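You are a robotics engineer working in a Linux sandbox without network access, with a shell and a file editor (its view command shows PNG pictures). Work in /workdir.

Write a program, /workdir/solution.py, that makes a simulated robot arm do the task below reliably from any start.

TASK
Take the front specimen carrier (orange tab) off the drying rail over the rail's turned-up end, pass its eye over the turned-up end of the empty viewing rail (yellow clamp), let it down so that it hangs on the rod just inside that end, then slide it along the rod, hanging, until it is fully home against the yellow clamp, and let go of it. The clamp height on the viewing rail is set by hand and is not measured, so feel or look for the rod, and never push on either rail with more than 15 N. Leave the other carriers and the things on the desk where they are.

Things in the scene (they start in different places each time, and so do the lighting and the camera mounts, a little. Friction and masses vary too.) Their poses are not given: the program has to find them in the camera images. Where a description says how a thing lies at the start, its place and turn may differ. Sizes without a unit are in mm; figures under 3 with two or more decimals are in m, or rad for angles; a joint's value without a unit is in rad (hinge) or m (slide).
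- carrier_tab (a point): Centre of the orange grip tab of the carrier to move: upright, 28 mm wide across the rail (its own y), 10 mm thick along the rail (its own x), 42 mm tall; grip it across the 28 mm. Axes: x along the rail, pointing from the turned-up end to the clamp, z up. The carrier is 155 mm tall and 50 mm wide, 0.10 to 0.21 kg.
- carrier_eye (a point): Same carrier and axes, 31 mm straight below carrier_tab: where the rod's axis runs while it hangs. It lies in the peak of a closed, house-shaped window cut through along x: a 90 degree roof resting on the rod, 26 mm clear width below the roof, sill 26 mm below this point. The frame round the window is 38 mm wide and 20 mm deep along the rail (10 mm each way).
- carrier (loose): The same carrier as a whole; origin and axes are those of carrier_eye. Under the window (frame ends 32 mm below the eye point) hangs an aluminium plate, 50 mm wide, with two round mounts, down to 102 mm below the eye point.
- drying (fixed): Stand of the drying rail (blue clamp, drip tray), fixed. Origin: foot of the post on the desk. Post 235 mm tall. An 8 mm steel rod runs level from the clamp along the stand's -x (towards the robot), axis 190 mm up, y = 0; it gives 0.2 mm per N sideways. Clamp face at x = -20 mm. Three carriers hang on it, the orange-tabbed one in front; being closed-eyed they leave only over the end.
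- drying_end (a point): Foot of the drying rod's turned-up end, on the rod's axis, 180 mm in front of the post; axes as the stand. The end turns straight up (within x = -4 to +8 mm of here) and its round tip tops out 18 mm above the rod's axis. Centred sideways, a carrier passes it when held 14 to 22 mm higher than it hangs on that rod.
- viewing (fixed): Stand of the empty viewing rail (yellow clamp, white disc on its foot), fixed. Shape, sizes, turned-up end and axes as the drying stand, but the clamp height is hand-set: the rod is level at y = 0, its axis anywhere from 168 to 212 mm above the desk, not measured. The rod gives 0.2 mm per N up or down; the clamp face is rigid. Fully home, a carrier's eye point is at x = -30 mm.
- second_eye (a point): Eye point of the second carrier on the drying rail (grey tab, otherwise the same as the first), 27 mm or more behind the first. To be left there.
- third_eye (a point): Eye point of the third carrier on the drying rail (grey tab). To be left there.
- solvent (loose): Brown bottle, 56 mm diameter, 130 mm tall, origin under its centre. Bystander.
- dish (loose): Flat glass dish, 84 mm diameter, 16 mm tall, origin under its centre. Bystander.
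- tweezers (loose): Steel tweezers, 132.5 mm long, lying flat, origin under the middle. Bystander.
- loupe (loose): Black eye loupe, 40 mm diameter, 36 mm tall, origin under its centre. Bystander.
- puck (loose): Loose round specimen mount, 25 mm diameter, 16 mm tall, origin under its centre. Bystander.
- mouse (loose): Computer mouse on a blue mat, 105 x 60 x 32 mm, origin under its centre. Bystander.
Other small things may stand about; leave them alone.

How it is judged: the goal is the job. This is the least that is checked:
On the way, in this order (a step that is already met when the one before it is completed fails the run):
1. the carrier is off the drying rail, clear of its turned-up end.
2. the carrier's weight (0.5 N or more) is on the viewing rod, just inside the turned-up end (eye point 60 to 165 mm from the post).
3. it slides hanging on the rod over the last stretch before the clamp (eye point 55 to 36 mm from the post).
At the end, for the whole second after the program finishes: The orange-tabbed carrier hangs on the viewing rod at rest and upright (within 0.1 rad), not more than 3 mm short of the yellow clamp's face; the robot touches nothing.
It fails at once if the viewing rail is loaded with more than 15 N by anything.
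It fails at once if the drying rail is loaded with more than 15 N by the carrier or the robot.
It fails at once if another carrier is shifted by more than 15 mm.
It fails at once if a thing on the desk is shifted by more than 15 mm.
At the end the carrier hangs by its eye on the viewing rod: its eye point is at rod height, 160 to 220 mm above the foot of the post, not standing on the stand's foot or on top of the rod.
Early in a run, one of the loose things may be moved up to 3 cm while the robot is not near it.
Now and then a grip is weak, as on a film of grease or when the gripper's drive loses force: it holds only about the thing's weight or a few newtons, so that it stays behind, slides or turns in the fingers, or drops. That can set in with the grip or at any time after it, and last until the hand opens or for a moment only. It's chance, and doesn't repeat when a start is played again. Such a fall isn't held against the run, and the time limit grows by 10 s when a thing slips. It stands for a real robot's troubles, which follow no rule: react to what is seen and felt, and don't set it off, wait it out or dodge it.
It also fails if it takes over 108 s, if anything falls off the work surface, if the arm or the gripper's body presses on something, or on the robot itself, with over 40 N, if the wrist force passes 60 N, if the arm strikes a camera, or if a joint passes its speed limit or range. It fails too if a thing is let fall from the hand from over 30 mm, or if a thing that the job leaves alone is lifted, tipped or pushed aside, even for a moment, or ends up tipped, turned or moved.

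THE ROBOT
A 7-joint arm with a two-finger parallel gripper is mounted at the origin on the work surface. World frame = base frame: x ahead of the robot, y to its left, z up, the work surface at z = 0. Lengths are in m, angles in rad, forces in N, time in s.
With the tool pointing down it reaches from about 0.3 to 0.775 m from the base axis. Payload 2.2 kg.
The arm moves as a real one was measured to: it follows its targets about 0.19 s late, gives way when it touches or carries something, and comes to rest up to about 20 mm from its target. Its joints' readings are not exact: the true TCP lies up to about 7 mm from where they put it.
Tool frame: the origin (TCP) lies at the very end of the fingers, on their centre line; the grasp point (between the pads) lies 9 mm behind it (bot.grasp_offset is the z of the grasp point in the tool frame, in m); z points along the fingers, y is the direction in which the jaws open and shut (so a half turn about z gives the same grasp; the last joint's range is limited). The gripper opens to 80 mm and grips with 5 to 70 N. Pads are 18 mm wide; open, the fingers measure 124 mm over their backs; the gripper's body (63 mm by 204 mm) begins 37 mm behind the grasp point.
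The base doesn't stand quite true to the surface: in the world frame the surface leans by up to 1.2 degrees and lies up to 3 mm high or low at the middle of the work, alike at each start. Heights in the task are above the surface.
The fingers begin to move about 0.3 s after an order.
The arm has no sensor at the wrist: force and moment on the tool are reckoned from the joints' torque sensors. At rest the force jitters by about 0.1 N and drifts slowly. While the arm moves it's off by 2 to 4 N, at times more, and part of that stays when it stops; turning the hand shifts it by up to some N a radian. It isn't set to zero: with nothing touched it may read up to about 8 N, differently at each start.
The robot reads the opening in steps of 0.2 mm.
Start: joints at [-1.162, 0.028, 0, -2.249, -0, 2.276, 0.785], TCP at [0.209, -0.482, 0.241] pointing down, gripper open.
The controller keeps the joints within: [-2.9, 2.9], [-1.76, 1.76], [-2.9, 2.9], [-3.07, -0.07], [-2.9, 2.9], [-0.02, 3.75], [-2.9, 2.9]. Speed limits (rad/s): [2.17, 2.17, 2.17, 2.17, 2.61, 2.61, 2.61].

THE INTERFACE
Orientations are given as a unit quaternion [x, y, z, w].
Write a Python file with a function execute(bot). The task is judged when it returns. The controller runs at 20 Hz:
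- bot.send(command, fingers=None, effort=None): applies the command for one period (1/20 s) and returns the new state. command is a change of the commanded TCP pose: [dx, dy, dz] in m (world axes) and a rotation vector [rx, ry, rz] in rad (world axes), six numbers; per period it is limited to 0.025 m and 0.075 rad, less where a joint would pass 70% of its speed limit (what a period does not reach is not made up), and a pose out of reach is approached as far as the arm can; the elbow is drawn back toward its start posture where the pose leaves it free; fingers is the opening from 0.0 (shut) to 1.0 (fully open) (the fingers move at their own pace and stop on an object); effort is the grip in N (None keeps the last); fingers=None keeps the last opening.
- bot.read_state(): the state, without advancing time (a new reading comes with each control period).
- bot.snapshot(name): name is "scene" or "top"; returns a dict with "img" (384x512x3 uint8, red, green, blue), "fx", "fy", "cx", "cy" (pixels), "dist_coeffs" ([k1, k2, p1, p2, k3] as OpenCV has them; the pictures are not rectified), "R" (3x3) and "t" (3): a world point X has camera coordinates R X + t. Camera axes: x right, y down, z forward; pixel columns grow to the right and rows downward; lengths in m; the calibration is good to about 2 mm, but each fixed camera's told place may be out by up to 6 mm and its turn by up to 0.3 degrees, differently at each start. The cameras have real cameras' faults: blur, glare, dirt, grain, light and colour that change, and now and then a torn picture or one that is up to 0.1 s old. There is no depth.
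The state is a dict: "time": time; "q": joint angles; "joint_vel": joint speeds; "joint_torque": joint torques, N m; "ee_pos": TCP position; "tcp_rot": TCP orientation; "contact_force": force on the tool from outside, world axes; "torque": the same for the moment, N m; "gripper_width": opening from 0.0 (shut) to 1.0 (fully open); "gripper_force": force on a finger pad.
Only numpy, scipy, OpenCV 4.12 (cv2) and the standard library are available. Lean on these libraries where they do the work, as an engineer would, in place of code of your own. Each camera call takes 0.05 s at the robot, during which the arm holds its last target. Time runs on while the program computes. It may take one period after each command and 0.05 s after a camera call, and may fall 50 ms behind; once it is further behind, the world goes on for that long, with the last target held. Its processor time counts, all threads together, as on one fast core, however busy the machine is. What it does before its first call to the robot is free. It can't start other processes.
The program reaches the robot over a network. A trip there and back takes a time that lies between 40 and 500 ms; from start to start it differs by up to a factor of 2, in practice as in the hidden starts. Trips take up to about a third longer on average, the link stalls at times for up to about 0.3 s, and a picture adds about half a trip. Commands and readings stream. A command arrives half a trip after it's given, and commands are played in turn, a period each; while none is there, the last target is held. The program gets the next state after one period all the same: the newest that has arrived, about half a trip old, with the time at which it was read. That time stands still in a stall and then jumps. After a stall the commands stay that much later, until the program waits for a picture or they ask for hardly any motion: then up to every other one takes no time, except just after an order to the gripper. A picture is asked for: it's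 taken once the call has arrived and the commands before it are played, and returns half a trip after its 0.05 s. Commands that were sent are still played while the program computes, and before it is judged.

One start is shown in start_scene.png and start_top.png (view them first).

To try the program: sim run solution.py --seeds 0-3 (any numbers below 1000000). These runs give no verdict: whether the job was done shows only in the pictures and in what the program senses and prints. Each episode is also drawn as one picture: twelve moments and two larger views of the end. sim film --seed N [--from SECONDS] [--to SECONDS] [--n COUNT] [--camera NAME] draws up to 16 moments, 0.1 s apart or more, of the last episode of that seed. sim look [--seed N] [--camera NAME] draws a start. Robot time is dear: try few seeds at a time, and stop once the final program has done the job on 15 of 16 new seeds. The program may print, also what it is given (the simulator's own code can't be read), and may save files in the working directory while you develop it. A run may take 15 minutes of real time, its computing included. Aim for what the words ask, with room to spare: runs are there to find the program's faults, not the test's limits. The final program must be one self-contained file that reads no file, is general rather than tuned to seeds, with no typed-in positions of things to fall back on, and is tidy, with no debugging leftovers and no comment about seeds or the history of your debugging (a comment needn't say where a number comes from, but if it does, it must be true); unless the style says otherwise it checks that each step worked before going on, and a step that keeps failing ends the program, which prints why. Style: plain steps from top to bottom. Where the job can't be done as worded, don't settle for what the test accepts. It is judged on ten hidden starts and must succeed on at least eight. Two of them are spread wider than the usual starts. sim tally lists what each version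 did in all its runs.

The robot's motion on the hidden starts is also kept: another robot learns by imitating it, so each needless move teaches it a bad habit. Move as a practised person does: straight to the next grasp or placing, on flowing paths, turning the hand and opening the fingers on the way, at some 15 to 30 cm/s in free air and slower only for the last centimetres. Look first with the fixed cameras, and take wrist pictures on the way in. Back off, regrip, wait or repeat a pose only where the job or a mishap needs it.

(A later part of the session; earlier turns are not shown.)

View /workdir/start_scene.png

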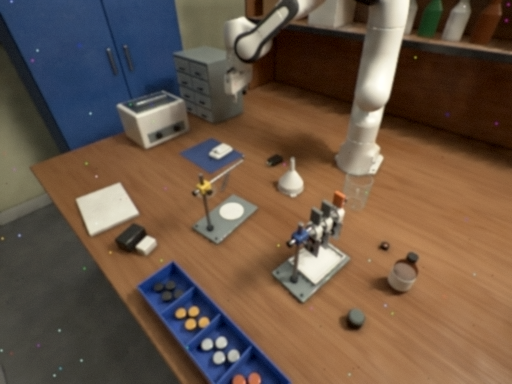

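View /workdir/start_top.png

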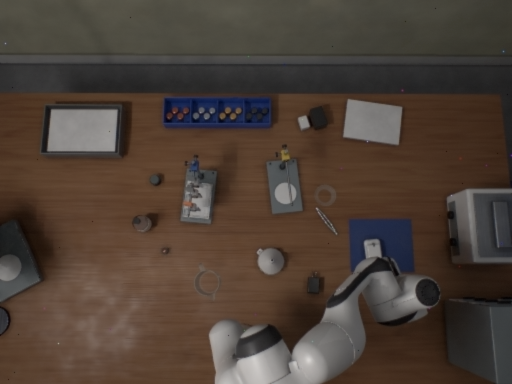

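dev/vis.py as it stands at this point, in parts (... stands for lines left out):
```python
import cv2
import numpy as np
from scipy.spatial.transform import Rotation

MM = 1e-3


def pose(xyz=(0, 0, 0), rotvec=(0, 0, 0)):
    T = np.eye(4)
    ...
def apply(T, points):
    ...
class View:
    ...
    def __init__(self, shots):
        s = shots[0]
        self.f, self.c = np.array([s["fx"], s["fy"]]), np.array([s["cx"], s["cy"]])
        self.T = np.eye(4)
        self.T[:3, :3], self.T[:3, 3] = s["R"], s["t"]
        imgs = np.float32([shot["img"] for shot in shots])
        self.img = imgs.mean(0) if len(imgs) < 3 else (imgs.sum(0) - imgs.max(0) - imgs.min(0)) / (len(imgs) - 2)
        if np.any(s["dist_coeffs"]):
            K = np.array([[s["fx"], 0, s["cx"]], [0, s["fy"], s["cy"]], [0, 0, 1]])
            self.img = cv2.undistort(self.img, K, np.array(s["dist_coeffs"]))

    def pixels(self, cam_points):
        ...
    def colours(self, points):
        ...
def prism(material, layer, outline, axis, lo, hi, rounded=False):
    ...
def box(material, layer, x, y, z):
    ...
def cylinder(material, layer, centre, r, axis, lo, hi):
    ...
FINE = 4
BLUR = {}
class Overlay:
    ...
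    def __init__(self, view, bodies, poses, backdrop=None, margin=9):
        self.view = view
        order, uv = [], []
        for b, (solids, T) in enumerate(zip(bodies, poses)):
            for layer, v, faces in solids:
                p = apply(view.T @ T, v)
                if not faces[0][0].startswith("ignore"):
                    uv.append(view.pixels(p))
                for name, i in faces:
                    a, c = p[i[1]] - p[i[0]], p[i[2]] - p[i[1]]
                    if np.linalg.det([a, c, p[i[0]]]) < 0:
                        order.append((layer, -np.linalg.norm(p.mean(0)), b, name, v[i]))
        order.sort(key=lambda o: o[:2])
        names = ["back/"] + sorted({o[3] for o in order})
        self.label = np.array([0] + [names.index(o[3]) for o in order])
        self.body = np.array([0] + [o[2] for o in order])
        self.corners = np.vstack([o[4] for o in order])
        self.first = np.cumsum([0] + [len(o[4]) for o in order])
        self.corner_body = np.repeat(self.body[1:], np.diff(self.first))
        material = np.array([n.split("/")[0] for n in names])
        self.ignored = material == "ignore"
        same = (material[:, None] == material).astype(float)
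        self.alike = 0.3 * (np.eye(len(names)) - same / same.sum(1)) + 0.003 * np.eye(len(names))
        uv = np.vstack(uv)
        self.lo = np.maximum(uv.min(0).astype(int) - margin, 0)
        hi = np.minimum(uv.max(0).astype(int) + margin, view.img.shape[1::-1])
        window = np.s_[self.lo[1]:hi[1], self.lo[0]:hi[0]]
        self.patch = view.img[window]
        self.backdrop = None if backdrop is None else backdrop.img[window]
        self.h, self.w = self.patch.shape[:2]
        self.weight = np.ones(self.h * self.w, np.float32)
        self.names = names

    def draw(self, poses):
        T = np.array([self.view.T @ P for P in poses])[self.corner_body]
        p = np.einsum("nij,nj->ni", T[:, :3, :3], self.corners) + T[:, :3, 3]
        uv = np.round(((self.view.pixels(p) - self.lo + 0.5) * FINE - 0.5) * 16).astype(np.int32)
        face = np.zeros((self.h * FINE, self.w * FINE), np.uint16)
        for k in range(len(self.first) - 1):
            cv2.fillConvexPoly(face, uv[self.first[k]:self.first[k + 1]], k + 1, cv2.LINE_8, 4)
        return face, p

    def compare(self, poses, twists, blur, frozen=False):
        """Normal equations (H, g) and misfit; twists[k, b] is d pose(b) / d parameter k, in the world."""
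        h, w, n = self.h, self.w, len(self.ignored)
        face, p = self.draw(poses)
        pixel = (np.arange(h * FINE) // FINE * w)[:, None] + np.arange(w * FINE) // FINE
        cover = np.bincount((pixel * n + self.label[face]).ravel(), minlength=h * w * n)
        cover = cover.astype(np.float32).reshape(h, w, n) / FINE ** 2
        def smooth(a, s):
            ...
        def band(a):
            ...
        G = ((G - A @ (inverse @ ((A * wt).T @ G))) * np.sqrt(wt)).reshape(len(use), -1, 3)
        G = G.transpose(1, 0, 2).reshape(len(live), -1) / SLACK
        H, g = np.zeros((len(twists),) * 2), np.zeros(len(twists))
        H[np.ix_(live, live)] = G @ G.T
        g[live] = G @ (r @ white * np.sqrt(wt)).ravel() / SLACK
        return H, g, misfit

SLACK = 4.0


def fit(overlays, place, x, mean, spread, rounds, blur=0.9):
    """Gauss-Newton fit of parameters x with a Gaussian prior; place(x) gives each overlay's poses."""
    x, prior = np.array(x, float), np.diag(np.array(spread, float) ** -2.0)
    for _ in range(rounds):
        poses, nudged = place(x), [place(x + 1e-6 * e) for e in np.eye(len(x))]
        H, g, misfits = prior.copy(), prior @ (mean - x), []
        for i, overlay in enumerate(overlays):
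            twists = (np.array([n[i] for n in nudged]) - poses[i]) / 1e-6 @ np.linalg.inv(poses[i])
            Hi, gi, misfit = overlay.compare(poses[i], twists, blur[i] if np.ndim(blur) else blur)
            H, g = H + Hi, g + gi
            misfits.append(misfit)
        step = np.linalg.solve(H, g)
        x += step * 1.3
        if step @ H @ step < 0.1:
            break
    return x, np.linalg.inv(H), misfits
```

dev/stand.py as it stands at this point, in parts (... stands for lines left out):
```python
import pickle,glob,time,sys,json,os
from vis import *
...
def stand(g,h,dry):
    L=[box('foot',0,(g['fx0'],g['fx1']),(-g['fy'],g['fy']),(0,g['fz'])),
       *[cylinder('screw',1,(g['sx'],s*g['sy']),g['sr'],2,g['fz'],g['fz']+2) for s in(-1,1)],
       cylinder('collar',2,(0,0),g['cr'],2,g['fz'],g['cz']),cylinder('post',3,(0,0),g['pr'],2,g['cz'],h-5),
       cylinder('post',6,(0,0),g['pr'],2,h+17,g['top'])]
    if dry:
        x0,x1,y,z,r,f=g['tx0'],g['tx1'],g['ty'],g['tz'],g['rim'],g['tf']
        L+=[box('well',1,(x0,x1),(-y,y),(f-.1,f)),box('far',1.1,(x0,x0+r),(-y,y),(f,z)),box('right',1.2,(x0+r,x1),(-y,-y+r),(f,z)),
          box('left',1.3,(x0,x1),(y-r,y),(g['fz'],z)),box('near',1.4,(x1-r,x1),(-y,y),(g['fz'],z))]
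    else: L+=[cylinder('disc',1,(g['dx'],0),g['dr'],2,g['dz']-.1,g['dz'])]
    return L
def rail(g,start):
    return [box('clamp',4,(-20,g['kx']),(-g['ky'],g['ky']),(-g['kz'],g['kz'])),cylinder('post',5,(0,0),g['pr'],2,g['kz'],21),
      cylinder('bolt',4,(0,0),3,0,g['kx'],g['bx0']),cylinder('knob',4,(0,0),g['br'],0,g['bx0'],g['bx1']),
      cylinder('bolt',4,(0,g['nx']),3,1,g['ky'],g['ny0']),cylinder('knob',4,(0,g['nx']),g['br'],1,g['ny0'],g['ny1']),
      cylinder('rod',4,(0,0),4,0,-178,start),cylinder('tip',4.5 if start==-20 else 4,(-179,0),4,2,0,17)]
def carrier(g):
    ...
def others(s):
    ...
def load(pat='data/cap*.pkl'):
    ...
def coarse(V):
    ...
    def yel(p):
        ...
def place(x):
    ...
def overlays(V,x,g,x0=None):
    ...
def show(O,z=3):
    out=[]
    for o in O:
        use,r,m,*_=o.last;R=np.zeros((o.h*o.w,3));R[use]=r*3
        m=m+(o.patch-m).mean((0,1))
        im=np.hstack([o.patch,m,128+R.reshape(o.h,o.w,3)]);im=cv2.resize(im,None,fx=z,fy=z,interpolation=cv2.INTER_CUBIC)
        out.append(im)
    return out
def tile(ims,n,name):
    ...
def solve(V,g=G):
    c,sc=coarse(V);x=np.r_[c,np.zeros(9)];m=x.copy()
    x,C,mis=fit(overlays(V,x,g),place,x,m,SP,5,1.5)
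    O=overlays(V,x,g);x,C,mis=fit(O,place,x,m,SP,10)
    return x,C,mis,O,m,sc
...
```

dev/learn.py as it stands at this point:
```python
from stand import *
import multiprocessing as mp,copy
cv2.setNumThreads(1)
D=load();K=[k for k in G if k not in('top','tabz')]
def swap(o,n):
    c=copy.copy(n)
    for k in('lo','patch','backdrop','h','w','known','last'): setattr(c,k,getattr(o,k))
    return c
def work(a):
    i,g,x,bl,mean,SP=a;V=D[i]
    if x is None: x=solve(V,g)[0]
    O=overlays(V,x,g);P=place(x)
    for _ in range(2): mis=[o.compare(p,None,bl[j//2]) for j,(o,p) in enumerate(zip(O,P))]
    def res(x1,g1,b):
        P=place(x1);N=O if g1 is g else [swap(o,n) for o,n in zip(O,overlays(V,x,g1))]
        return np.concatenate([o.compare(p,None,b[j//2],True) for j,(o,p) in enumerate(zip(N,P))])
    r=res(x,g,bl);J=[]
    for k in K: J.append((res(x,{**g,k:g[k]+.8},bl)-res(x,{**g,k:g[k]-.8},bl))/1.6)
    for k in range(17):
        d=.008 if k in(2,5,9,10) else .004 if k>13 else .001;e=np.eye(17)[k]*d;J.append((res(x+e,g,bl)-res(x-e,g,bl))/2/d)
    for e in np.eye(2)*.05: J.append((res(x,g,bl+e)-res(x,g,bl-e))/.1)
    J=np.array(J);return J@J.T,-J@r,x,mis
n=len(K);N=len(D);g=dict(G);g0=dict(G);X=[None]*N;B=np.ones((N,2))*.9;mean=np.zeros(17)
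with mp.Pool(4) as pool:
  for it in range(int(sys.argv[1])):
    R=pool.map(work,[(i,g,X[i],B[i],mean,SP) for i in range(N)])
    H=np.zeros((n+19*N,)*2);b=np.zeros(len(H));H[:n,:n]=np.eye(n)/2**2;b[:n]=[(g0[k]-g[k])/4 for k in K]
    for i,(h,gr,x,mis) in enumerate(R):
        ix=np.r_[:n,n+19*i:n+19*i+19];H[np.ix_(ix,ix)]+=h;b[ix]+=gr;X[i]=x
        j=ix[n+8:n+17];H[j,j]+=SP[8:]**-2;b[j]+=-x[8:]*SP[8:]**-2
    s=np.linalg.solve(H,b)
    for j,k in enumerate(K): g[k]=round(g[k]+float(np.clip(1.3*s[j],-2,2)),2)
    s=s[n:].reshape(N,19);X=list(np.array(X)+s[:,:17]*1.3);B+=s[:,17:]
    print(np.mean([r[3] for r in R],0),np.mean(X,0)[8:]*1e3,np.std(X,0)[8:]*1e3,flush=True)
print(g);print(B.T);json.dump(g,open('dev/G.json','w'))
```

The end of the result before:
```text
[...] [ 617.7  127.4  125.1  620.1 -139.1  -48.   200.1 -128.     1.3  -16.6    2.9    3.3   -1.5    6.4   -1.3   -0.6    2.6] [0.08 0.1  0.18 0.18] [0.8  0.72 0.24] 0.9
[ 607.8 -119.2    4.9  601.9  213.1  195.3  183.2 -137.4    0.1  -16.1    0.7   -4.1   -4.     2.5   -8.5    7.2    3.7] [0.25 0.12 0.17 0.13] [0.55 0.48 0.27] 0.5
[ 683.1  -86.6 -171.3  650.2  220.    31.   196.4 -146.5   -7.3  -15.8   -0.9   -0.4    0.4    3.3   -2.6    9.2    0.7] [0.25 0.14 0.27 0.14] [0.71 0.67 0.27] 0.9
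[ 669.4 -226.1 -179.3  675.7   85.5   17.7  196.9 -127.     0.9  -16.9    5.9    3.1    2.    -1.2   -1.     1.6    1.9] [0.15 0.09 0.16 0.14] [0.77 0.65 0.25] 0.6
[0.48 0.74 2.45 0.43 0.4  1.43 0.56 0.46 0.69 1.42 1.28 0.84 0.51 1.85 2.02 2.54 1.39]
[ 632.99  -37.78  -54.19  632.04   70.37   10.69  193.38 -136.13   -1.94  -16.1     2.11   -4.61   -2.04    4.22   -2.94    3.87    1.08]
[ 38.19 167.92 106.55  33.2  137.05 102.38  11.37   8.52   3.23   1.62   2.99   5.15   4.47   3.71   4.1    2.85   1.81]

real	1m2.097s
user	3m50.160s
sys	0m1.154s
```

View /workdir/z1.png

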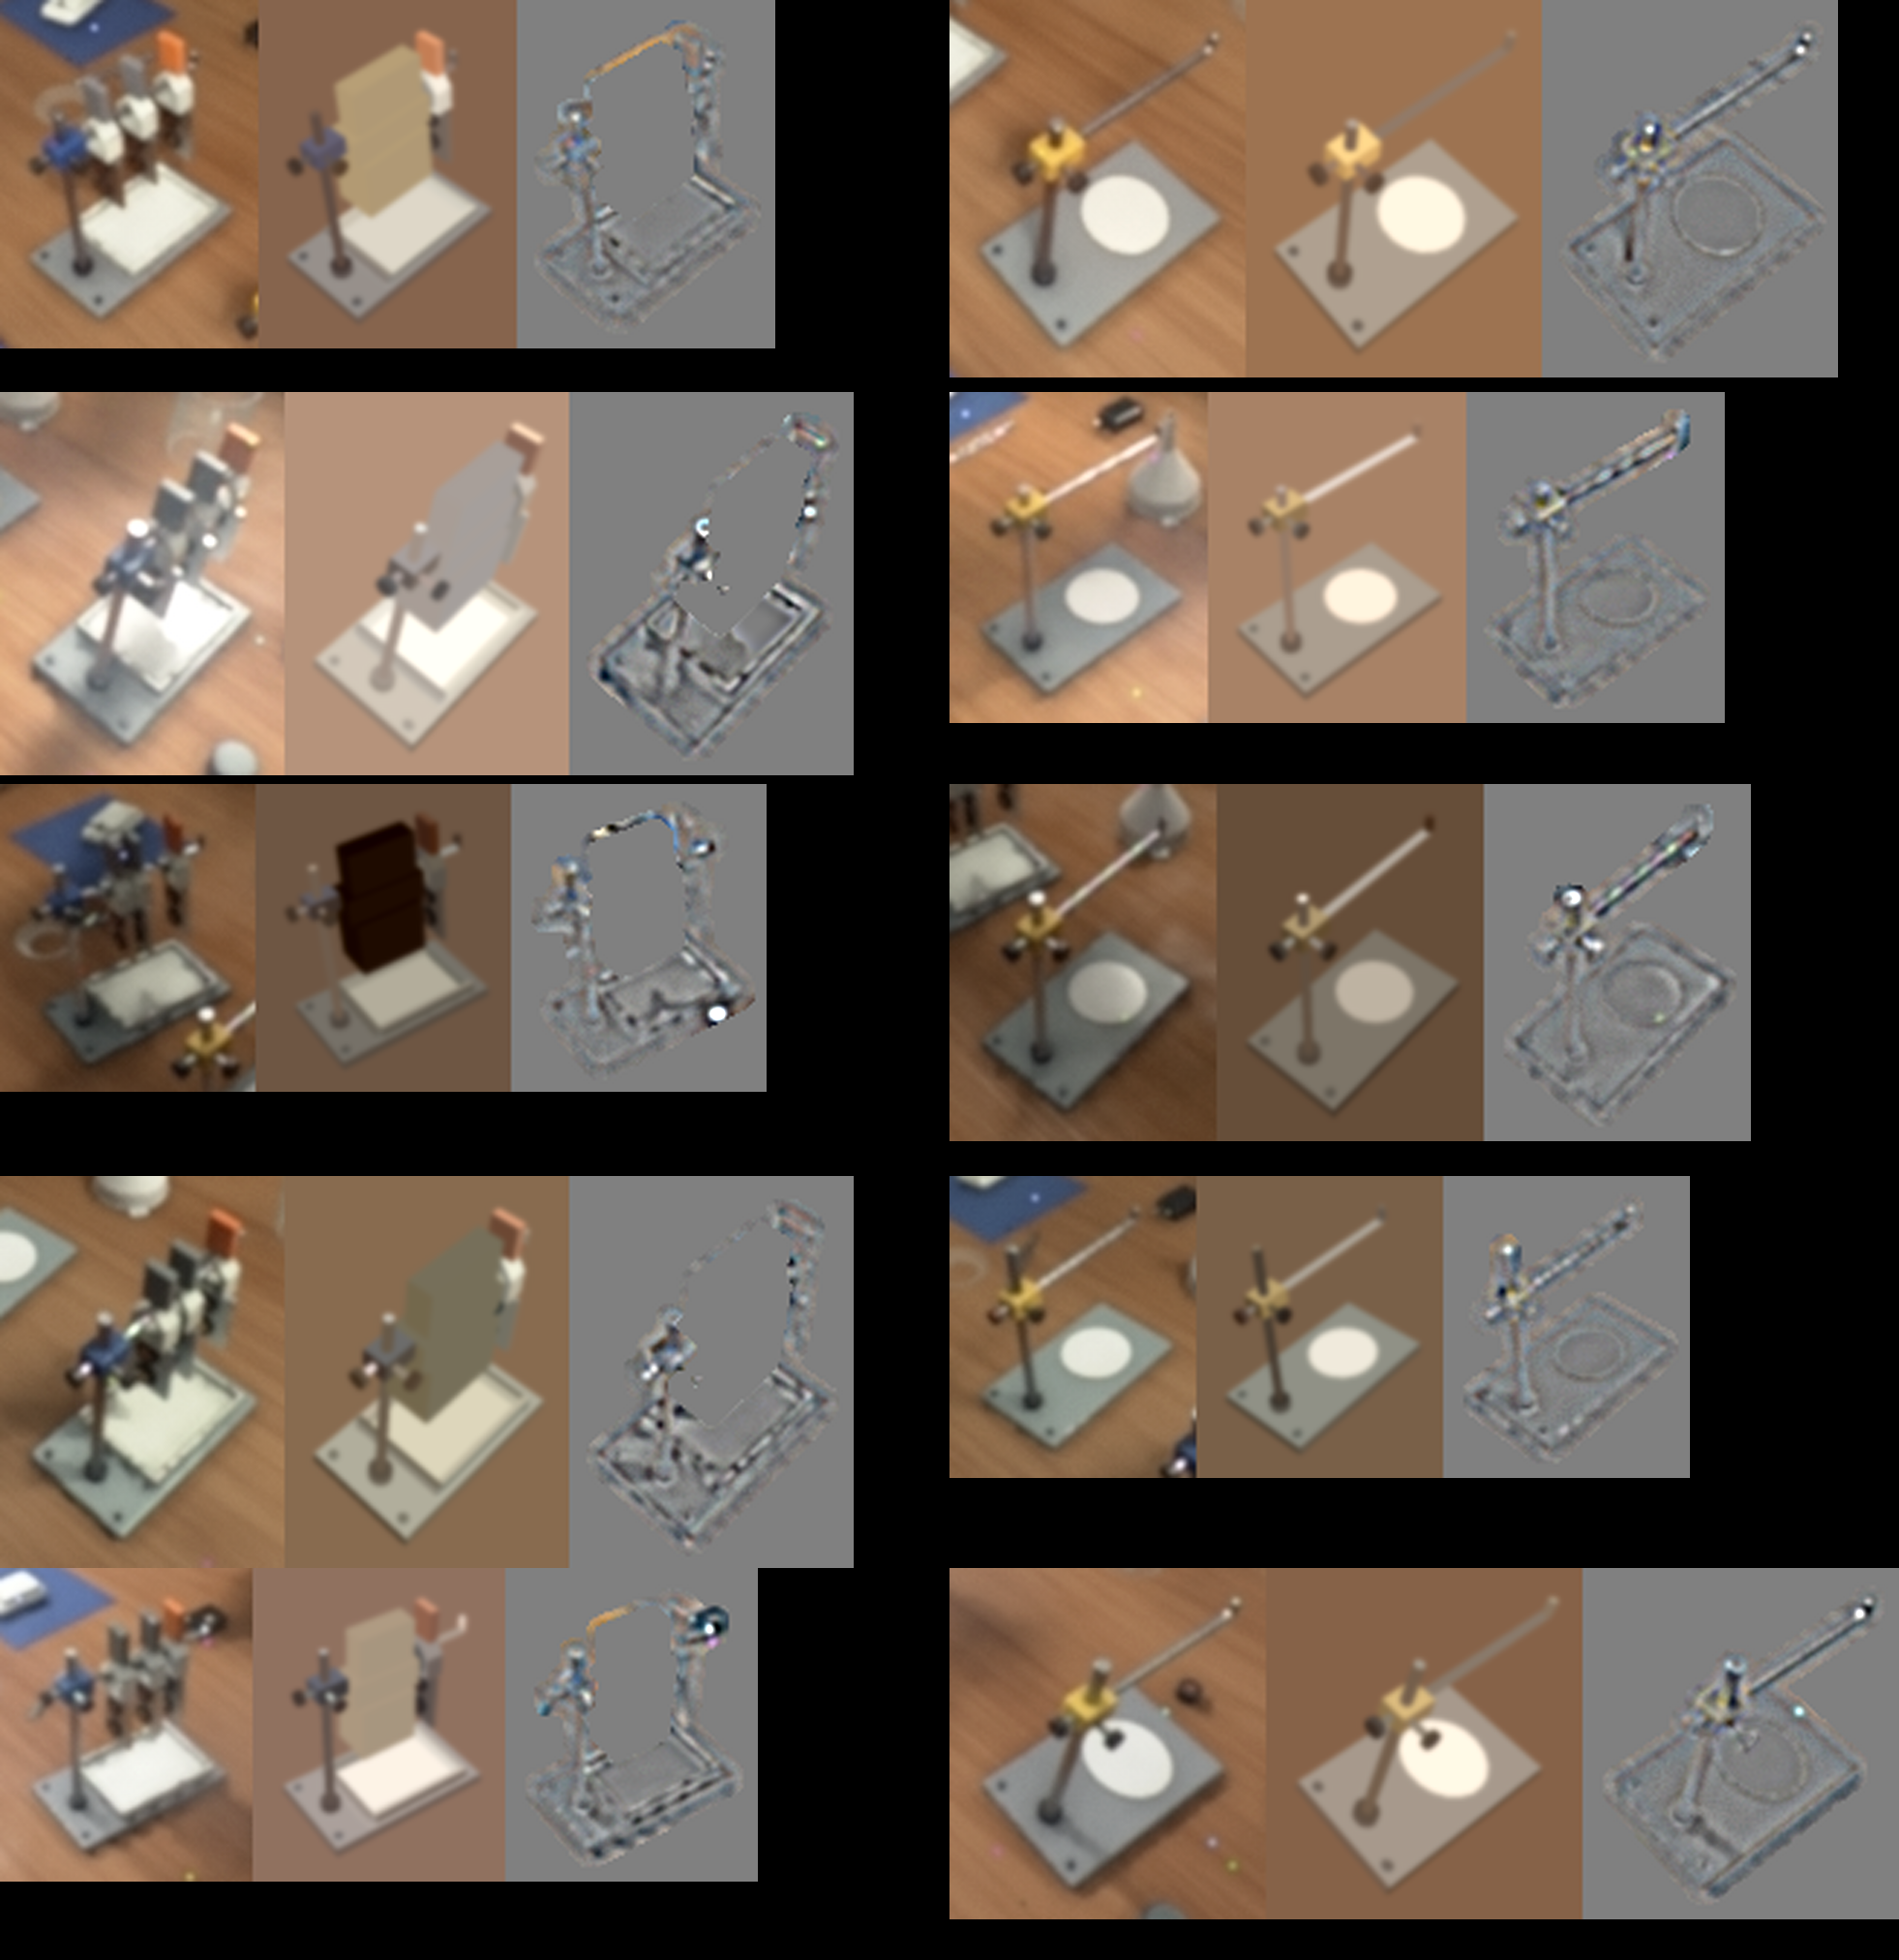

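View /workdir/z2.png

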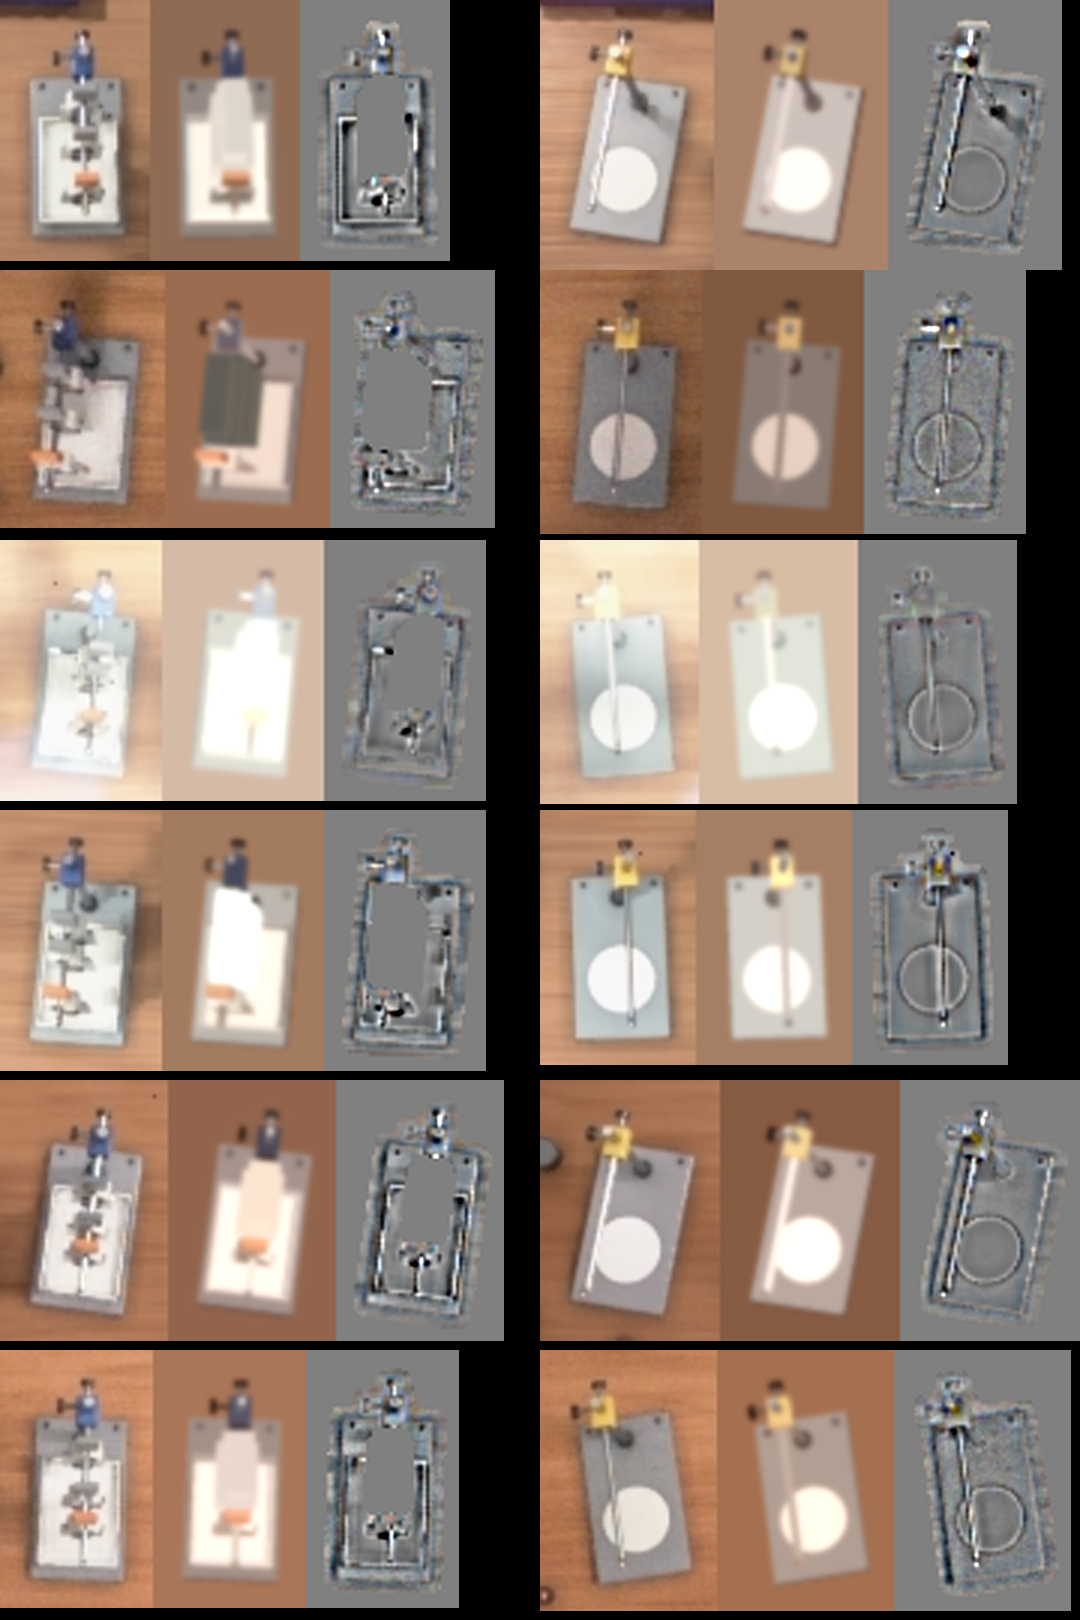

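```bash
cd /workdir; python3 - <<'E'
s=open('dev/vis.py').read()
a=s.index("    def compare(");b=s.index("SLACK = 4.0")
s=s[:a]+'''    def border_motion(self, face, p, twists):
        """For each bit of border between two faces: its pixel, both faces, and its shift per parameter."""
        start = self.first[:-1]
        a, b, c = (p[start + i] for i in range(3))
        normal = np.cross(b - a, c - b)
        nearest, farthest = np.minimum.reduceat(p[:, 2], start), np.maximum.reduceat(p[:, 2], start)
        move = (self.view.T @ twists @ np.linalg.inv(self.view.T))[:, :, :3]
        found = []
        for axis, (dv, du) in enumerate([(0, 1), (1, 0)]):
            v, u = np.nonzero(face[:-1, :-1] != face[dv:, du:][:face.shape[0] - 1, :face.shape[1] - 1])
            one, two = face[v, u], face[v + dv, u + du]
            front = np.maximum(one, two) - 1
            ray = np.c_[((np.c_[u, v] + 0.5) / FINE - 0.5 + self.lo - self.view.c) / self.view.f, np.ones(len(u))]
            z = (normal * a).sum(1)[front] / (normal[front] * ray).sum(1)
            z = np.clip(z, nearest[front], farthest[front])[:, None]
            d = np.einsum("knij,nj->nki", move[:, self.body[front + 1]], np.c_[ray * z, np.ones(len(u))])
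            shift = (d[..., axis] - d[..., 2] * ray[:, axis, None]) * self.view.f[axis] / z / (2 * FINE)
            found += [(self.pixel[v + i * dv, u + i * du], one, two, shift) for i in (0, 1)]
        return [np.concatenate(column) for column in zip(*found)]

    def compare(self, poses, twists, blur, frozen=False):
        """Normal equations (H, g) and misfit; twists[k, b] is d pose(b) / d parameter k, in the world."""
        h, w, n = self.h, self.w, len(self.ignored)
        face, p = self.draw(poses)
        sharp = np.bincount((self.pixel * n + self.label[face]).ravel(), minlength=h * w * n)
        sharp = sharp.astype(np.float32).reshape(h, w, n) / FINE ** 2
        known = np.float32(cv2.dilate(sharp[..., self.ignored].sum(2), np.ones((3, 3))) < 0.5)
        near = cv2.erode(sharp[..., 0].copy(), np.ones((7, 7))) < 0.5
        use = np.flatnonzero(near * known)
        if frozen: known, use = self.known, self.last[0]
        self.known = known
        share = cv2.blur(known, (9, 9))[..., None] + 1e-6

        def band(a):
            mean = cv2.blur(a * known[..., None], (9, 9)).reshape(a.shape) / share
            return (a - mean).reshape(h * w, -1)[use]

        if twists is not None:
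            live = np.flatnonzero(np.abs(twists).sum((1, 2, 3)))
            pixel, one, two, shift = self.border_motion(face, p, twists[live])
            gather = csr_matrix((np.ones(len(pixel)), (pixel, np.arange(len(pixel)))), (h * w, len(pixel)))
            H, g = np.zeros((len(twists),) * 2), np.zeros(len(twists))
        misfit, dbg = [], []
        for i, channels in enumerate([[0], [1, 2]]):
            cover = cv2.GaussianBlur(sharp, (0, 0), blur[i])
            behind = self.behind[..., channels]
            A, y = band(cover), band(self.patch[..., channels] - behind * cover[..., :1])
            wt = self.weight[i, use, None]
            if frozen:
                white,wt=self.last[1][i][:2]
                dbg.append(((y-A@np.linalg.solve((A * wt).T @ A + self.alike,(A * wt).T @ y))@white*np.sqrt(wt)).ravel()/SLACK[i]);continue
            solver = np.float32(np.linalg.inv((A * wt).T @ A + self.alike)) @ (A * wt).T
            colour = solver @ y
            r = y - A @ colour
            white = np.linalg.cholesky(np.linalg.inv((r * wt).T @ r / wt.sum() + 0.3 * np.eye(len(channels))))
            self.weight[i, use] = 1 / (1 + ((r @ white) ** 2).mean(1) / 4)
            misfit.append((wt * r ** 2).sum() / (wt * y ** 2).sum())
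            dbg.append((white,wt,r,cover@colour+behind*cover[...,:1]))
            if twists is None: continue
            step = colour[self.label[one]] - colour[self.label[two]]
            step += behind.reshape(h * w, -1)[pixel] * ((one == 0) * 1.0 - (two == 0))[:, None]
            G = gather @ (shift[:, :, None] * (step @ white)[:, None]).reshape(len(pixel), -1)
            G = band(cv2.GaussianBlur(np.float32(G).reshape(h, w, -1), (0, 0), blur[i]).reshape(h, w, -1))
            G = ((G - A @ (solver @ G)) * np.sqrt(wt)).reshape(len(use), len(live), -1)
            G = G.transpose(1, 0, 2).reshape(len(live), -1) / SLACK[i]
            H[np.ix_(live, live)] += G @ G.T
            g[live] += G @ (r @ white * np.sqrt(wt)).ravel() / SLACK[i]
        if frozen: return np.concatenate(dbg)
        self.last=use,dbg
        if twists is None: return np.mean(misfit)
        return H, g, np.mean(misfit)

YCC = np.float32([[0.299, 0.587, 0.114], [-0.169, -0.331, 0.5], [0.5, -0.419, -0.081]]).T
SLACK = (3.0, 5.0)
'''+s[b+len("SLACK = 4.0"):]
a=s.index("        self.patch = view");b=s.index("        self.names")
s=s[:a]+'''        patch = view.img[window]
        self.h, self.w = patch.shape[:2]
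        self.patch, self.behind = patch @ YCC, np.zeros_like(patch)
        if backdrop is not None:
            old = backdrop.img[window]
            self.behind = old * np.median((patch + 1) / (old + 1), (0, 1)) @ YCC
        self.pixel = (np.arange(self.h * FINE) // FINE * self.w)[:, None] + np.arange(self.w * FINE) // FINE
        self.weight = np.ones((2, self.h * self.w), np.float32)
'''+s[b:]
s=s.replace("from scipy.spatial","from scipy.sparse import csr_matrix\nfrom scipy.spatial").replace("blur=0.9","blur=None").replace("blur[i] if np.ndim(blur) else blur)","blur or overlay.view.blur)")
s=s.replace("        s = shots[0]\n","        s = shots[0]\n        self.blur = (0.85, 1.6) if s['fx']<300 else (0.6, 1.6)\n")
open('dev/vis.py','w').write(s)
s=open('dev/stand.py').read()
s=s.replace("2,g['dz']-.1,g['dz'])","2,g['fz'],g['dz'])").replace("SP,5,1.5)","SP,4,(1.5,2))")
s=s.replace('''        use,r,m,*_=o.last;R=np.zeros((o.h*o.w,3));R[use]=r*3
        m=m+(o.patch-m).mean((0,1))
        im=np.hstack([o.patch,m,128+R.reshape(o.h,o.w,3)])''','''        use,d=o.last;R=np.zeros((o.h*o.w,3));R[use]=np.c_[d[0][2],d[1][2]]*3;m=np.dstack([d[0][3],d[1][3]])
        m=m+(o.patch-m).mean((0,1))
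        im=np.hstack([o.patch,m,[128,0,0]+R.reshape(o.h,o.w,3)])@np.linalg.inv(YCC)''')
s=s.replace("x,C,mis=fit(O,place,x,m,SP,10)","x,C,mis=fit(O,place,x,m,SP,8)")
s=s.replace("(-g['kz'],g['kz'])","(-g['kz0'],g['kz'])").replace("rim=3,","rim=3,kz0=11,")
open('dev/stand.py','w').write(s)
s=open('dev/learn.py').read()
s=s.replace("'backdrop'","'behind','pixel','weight'").replace("bl[j//2]","bl[j//2*2:][:2]").replace("b[j//2]","b[j//2*2:][:2]").replace("np.eye(2)*.05","np.eye(4)*.05").replace("19","21").replace("np.ones((N,2))*.9","np.tile([.85,1.6,.6,1.6],(N,1))").replace("range(2): mis","range(3): mis")
open('dev/learn.py','w').write(s)
import json;g=json.load(open('dev/G.json'));g.update(rim=3,pr=5.5,dz=14,tf=13,tz=22);json.dump(g,open('dev/G.json','w'))
E
export OMP_NUM_THREADS=1 OPENBLAS_NUM_THREADS=1; time python3 dev/learn.py 10; python3 dev/stand.py
```

View /workdir/z1.png

```text
[0.17 0.11 0.11 0.09] [ -2.25 -16.42   1.81  -4.02  -1.7    3.62  -2.63   1.23   0.32] [2.94 1.68 2.84 5.02 4.42 3.92 3.85 3.78 2.41]
[0.15 0.1  0.11 0.08] [ -2.49 -16.5    1.16  -3.96  -1.56   3.75  -2.6    1.66   0.31] [2.94 1.82 2.71 5.   4.39 3.76 4.28 3.8  2.28]
[0.15 0.1  0.11 0.08] [ -2.44 -16.83   1.23  -4.1   -1.6    3.83  -2.29   1.66   0.32] [2.93 1.84 2.7  5.11 4.51 3.72 4.32 3.69 2.28]
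[0.15 0.1  0.11 0.08] [ -2.57 -16.67   1.21  -4.08  -1.59   3.92  -2.44   1.97   0.23] [2.9  1.73 2.76 5.19 4.52 3.82 4.29 3.6  2.32]
[0.15 0.1  0.11 0.08] [ -2.52 -16.74   1.14  -4.16  -1.63   4.01  -2.51   1.84   0.24] [2.88 1.71 2.86 5.28 4.58 3.73 4.27 3.74 2.24]
[0.15 0.1  0.11 0.08] [ -2.48 -16.69   1.31  -4.21  -1.65   4.19  -2.56   1.87   0.19] [2.85 1.67 2.64 5.3  4.6  3.68 4.36 3.52 2.37]
[0.15 0.1  0.11 0.08] [ -2.56 -16.65   1.04  -4.22  -1.62   4.36  -2.61   1.95   0.14] [2.8  1.69 2.64 5.28 4.57 3.59 4.33 3.55 2.3 ]
[0.15 0.1  0.11 0.08] [ -2.47 -16.67   0.89  -4.27  -1.68   4.34  -2.63   1.81   0.15] [2.85 1.8  2.67 5.4  4.59 3.46 4.3  3.59 2.33]
[0.15 0.1  0.11 0.08] [ -2.39 -16.65   0.9   -4.32  -1.71   4.29  -2.64   1.83   0.04] [2.89 1.9  2.66 5.43 4.59 3.46 4.4  3.58 2.25]
[0.15 0.1  0.11 0.08] [ -2.4  -16.63   1.12  -4.32  -1.7    4.37  -2.71   1.88  -0.01] [2.96 1.83 2.76 5.54 4.44 3.54 4.47 3.65 2.38]
{'fx0': -178.02, 'fx1': 29.31, 'fy': 59.36, 'fz': 10.52, 'sx': 18.24, 'sy': 44.88, 'sr': 6.15, 'cr': 11.08, 'cz': 21.88, 'pr': 4.99, 'dx': -104.35, 'dr': 42.2, 'dz': 15.27, 'tx0': -163.33, 'tx1': -21.66, 'ty': 54.79, 'tz': 25.33, 'rim': 4.41, 'kz0': 9.29, 'tf': 11.74, 'kx': 14.6, 'ky': 11.89, 'kz': 9.7, 'bx0': 28.84, 'bx1': 34.56, 'br': 7.88, 'nx': 3.87, 'ny0': 27.95, 'ny1': 33.87, 'fs': -2.77, 'ft': 12.83, 'fw': 5.42, 'px': 2.31, 'm1': -48.18, 'm2': -80.49, 'mr': 12.1, 'mx': 7.38, 'tabz': 52, 'top': 235}
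[[0.93 0.88 1.02 0.92 0.98 1.06 1.03 1.   0.86 1.02 1.05 1.  ]
 [1.99 1.91 2.01 1.92 2.06 2.02 1.97 1.91 1.92 2.03 2.   1.93]
 [0.67 0.57 0.55 0.56 0.55 0.56 0.59 0.57 0.59 0.55 0.6  0.6 ]
 [1.63 1.69 1.58 1.69 1.71 1.69 1.66 1.64 1.66 1.7  1.56 1.68]]
[ 696.8 -104.4   33.   695.6  162.5 -133.9  199.6 -146.3   -0.7  -17.9    1.4   -4.5   -8.1    5.9   -2.9    1.8   -1.6] [0.09 0.06 0.07 0.08] [0.66 0.65 0.3 ] 0.9
[ 581.6  217.2  -48.   609.7  -40.2  -63.6  207.9 -145.7   -0.6  -15.4    3.    -8.    -4.9    0.9   -5.1   -2.    -2.4] [0.16 0.11 0.11 0.12] [0.68 0.6  0.32] 0.9
[ 625.3 -207.7 -115.   657.9   54.2   83.2  194.7 -140.4   -1.5  -15.4    3.1   -6.4    1.6   -4.2   -2.4    1.8   -3.4] [0.24 0.15 0.11 0.09] [0.75 0.7  0.26] 0.8
[ 669.   138.8  -54.4  632.  -125.1   47.   169.4 -147.6    0.2  -15.1    1.2  -15.5    3.1   -0.1    1.8    4.3    0.5] [0.1  0.07 0.09 0.07] [0.72 0.64 0.26] 0.9
[ 594.1 -105.5 -129.   589.   262.3 -151.8  179.8 -127.3   -4.5  -18.3   -4.8   -1.6    1.8    2.6    1.5    6.2   -2.1] [0.15 0.09 0.11 0.07] [0.68 0.65 0.34] 0.8
[ 581.8 -144.8  -66.4  579.5  189.7  139.5  186.8 -129.3   -8.7  -14.6    3.7   -5.1  -11.     7.1   -9.4    1.     0.1] [0.15 0.11 0.11 0.09] [0.57 0.46 0.3 ] 0.8
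[ 652.2  265.1 -179.2  644.1  -96.8  -64.6  191.9 -123.8   -5.3  -14.6   -0.8   -2.5    1.8   10.8    2.7    4.6    5. ] [0.15 0.09 0.08 0.08] [0.72 0.63 0.24] 1.0
[ 614.5 -211.8  143.2  625.5   56.3   88.7  211.2 -134.5   -1.8  -13.9   -1.3   -6.    -1.3    6.1   -5.9    4.5    1.5] [0.18 0.13 0.14 0.08] [0.73 0.57 0.28] 0.8
[ 617.   126.7  127.1  619.3 -140.7  -46.   200.1 -128.     0.3  -17.2    1.6    4.8   -0.3    3.6    0.8   -3.1    2. ] [0.06 0.08 0.12 0.11] [0.8  0.72 0.24] 0.8
[ 607.7 -119.     7.   602.2  213.3  196.9  182.  -137.3    0.   -13.6   -3.6   -4.2   -3.8    4.4  -11.7   11.1    3.5] [0.24 0.14 0.09 0.05] [0.55 0.48 0.27] 0.8
[ 682.9  -86.8 -170.   649.8  219.8   33.2  196.4 -146.4   -7.8  -15.8   -1.    -0.2    1.     4.    -2.2    5.1   -1.2] [0.19 0.16 0.13 0.08] [0.71 0.67 0.27] 0.9
[ 669.1 -227.  -179.5  675.5   85.1   18.1  196.9 -127.1    0.3  -15.9    4.4    4.1    2.7   -2.8   -2.2    1.2    2.4] [0.13 0.08 0.07 0.06] [0.77 0.65 0.25] 0.9
[0.33 0.51 1.66 0.29 0.28 1.04 0.37 0.3  0.49 0.95 0.89 0.57 0.36 1.32 1.38 1.82 0.88]
[ 632.66  -38.25  -52.61  631.67   70.03   12.23  193.06 -136.14   -2.51  -15.64    0.58   -3.76   -1.44    3.19   -2.91    3.04    0.35]
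[ 38.3  168.17 107.01  33.25 137.21 102.54  11.43   8.56   3.11   1.43   2.77   5.2    4.36   4.06   4.29   3.66   2.48]

real	1m58.964s
user	7m20.641s
sys	0m2.082s
```

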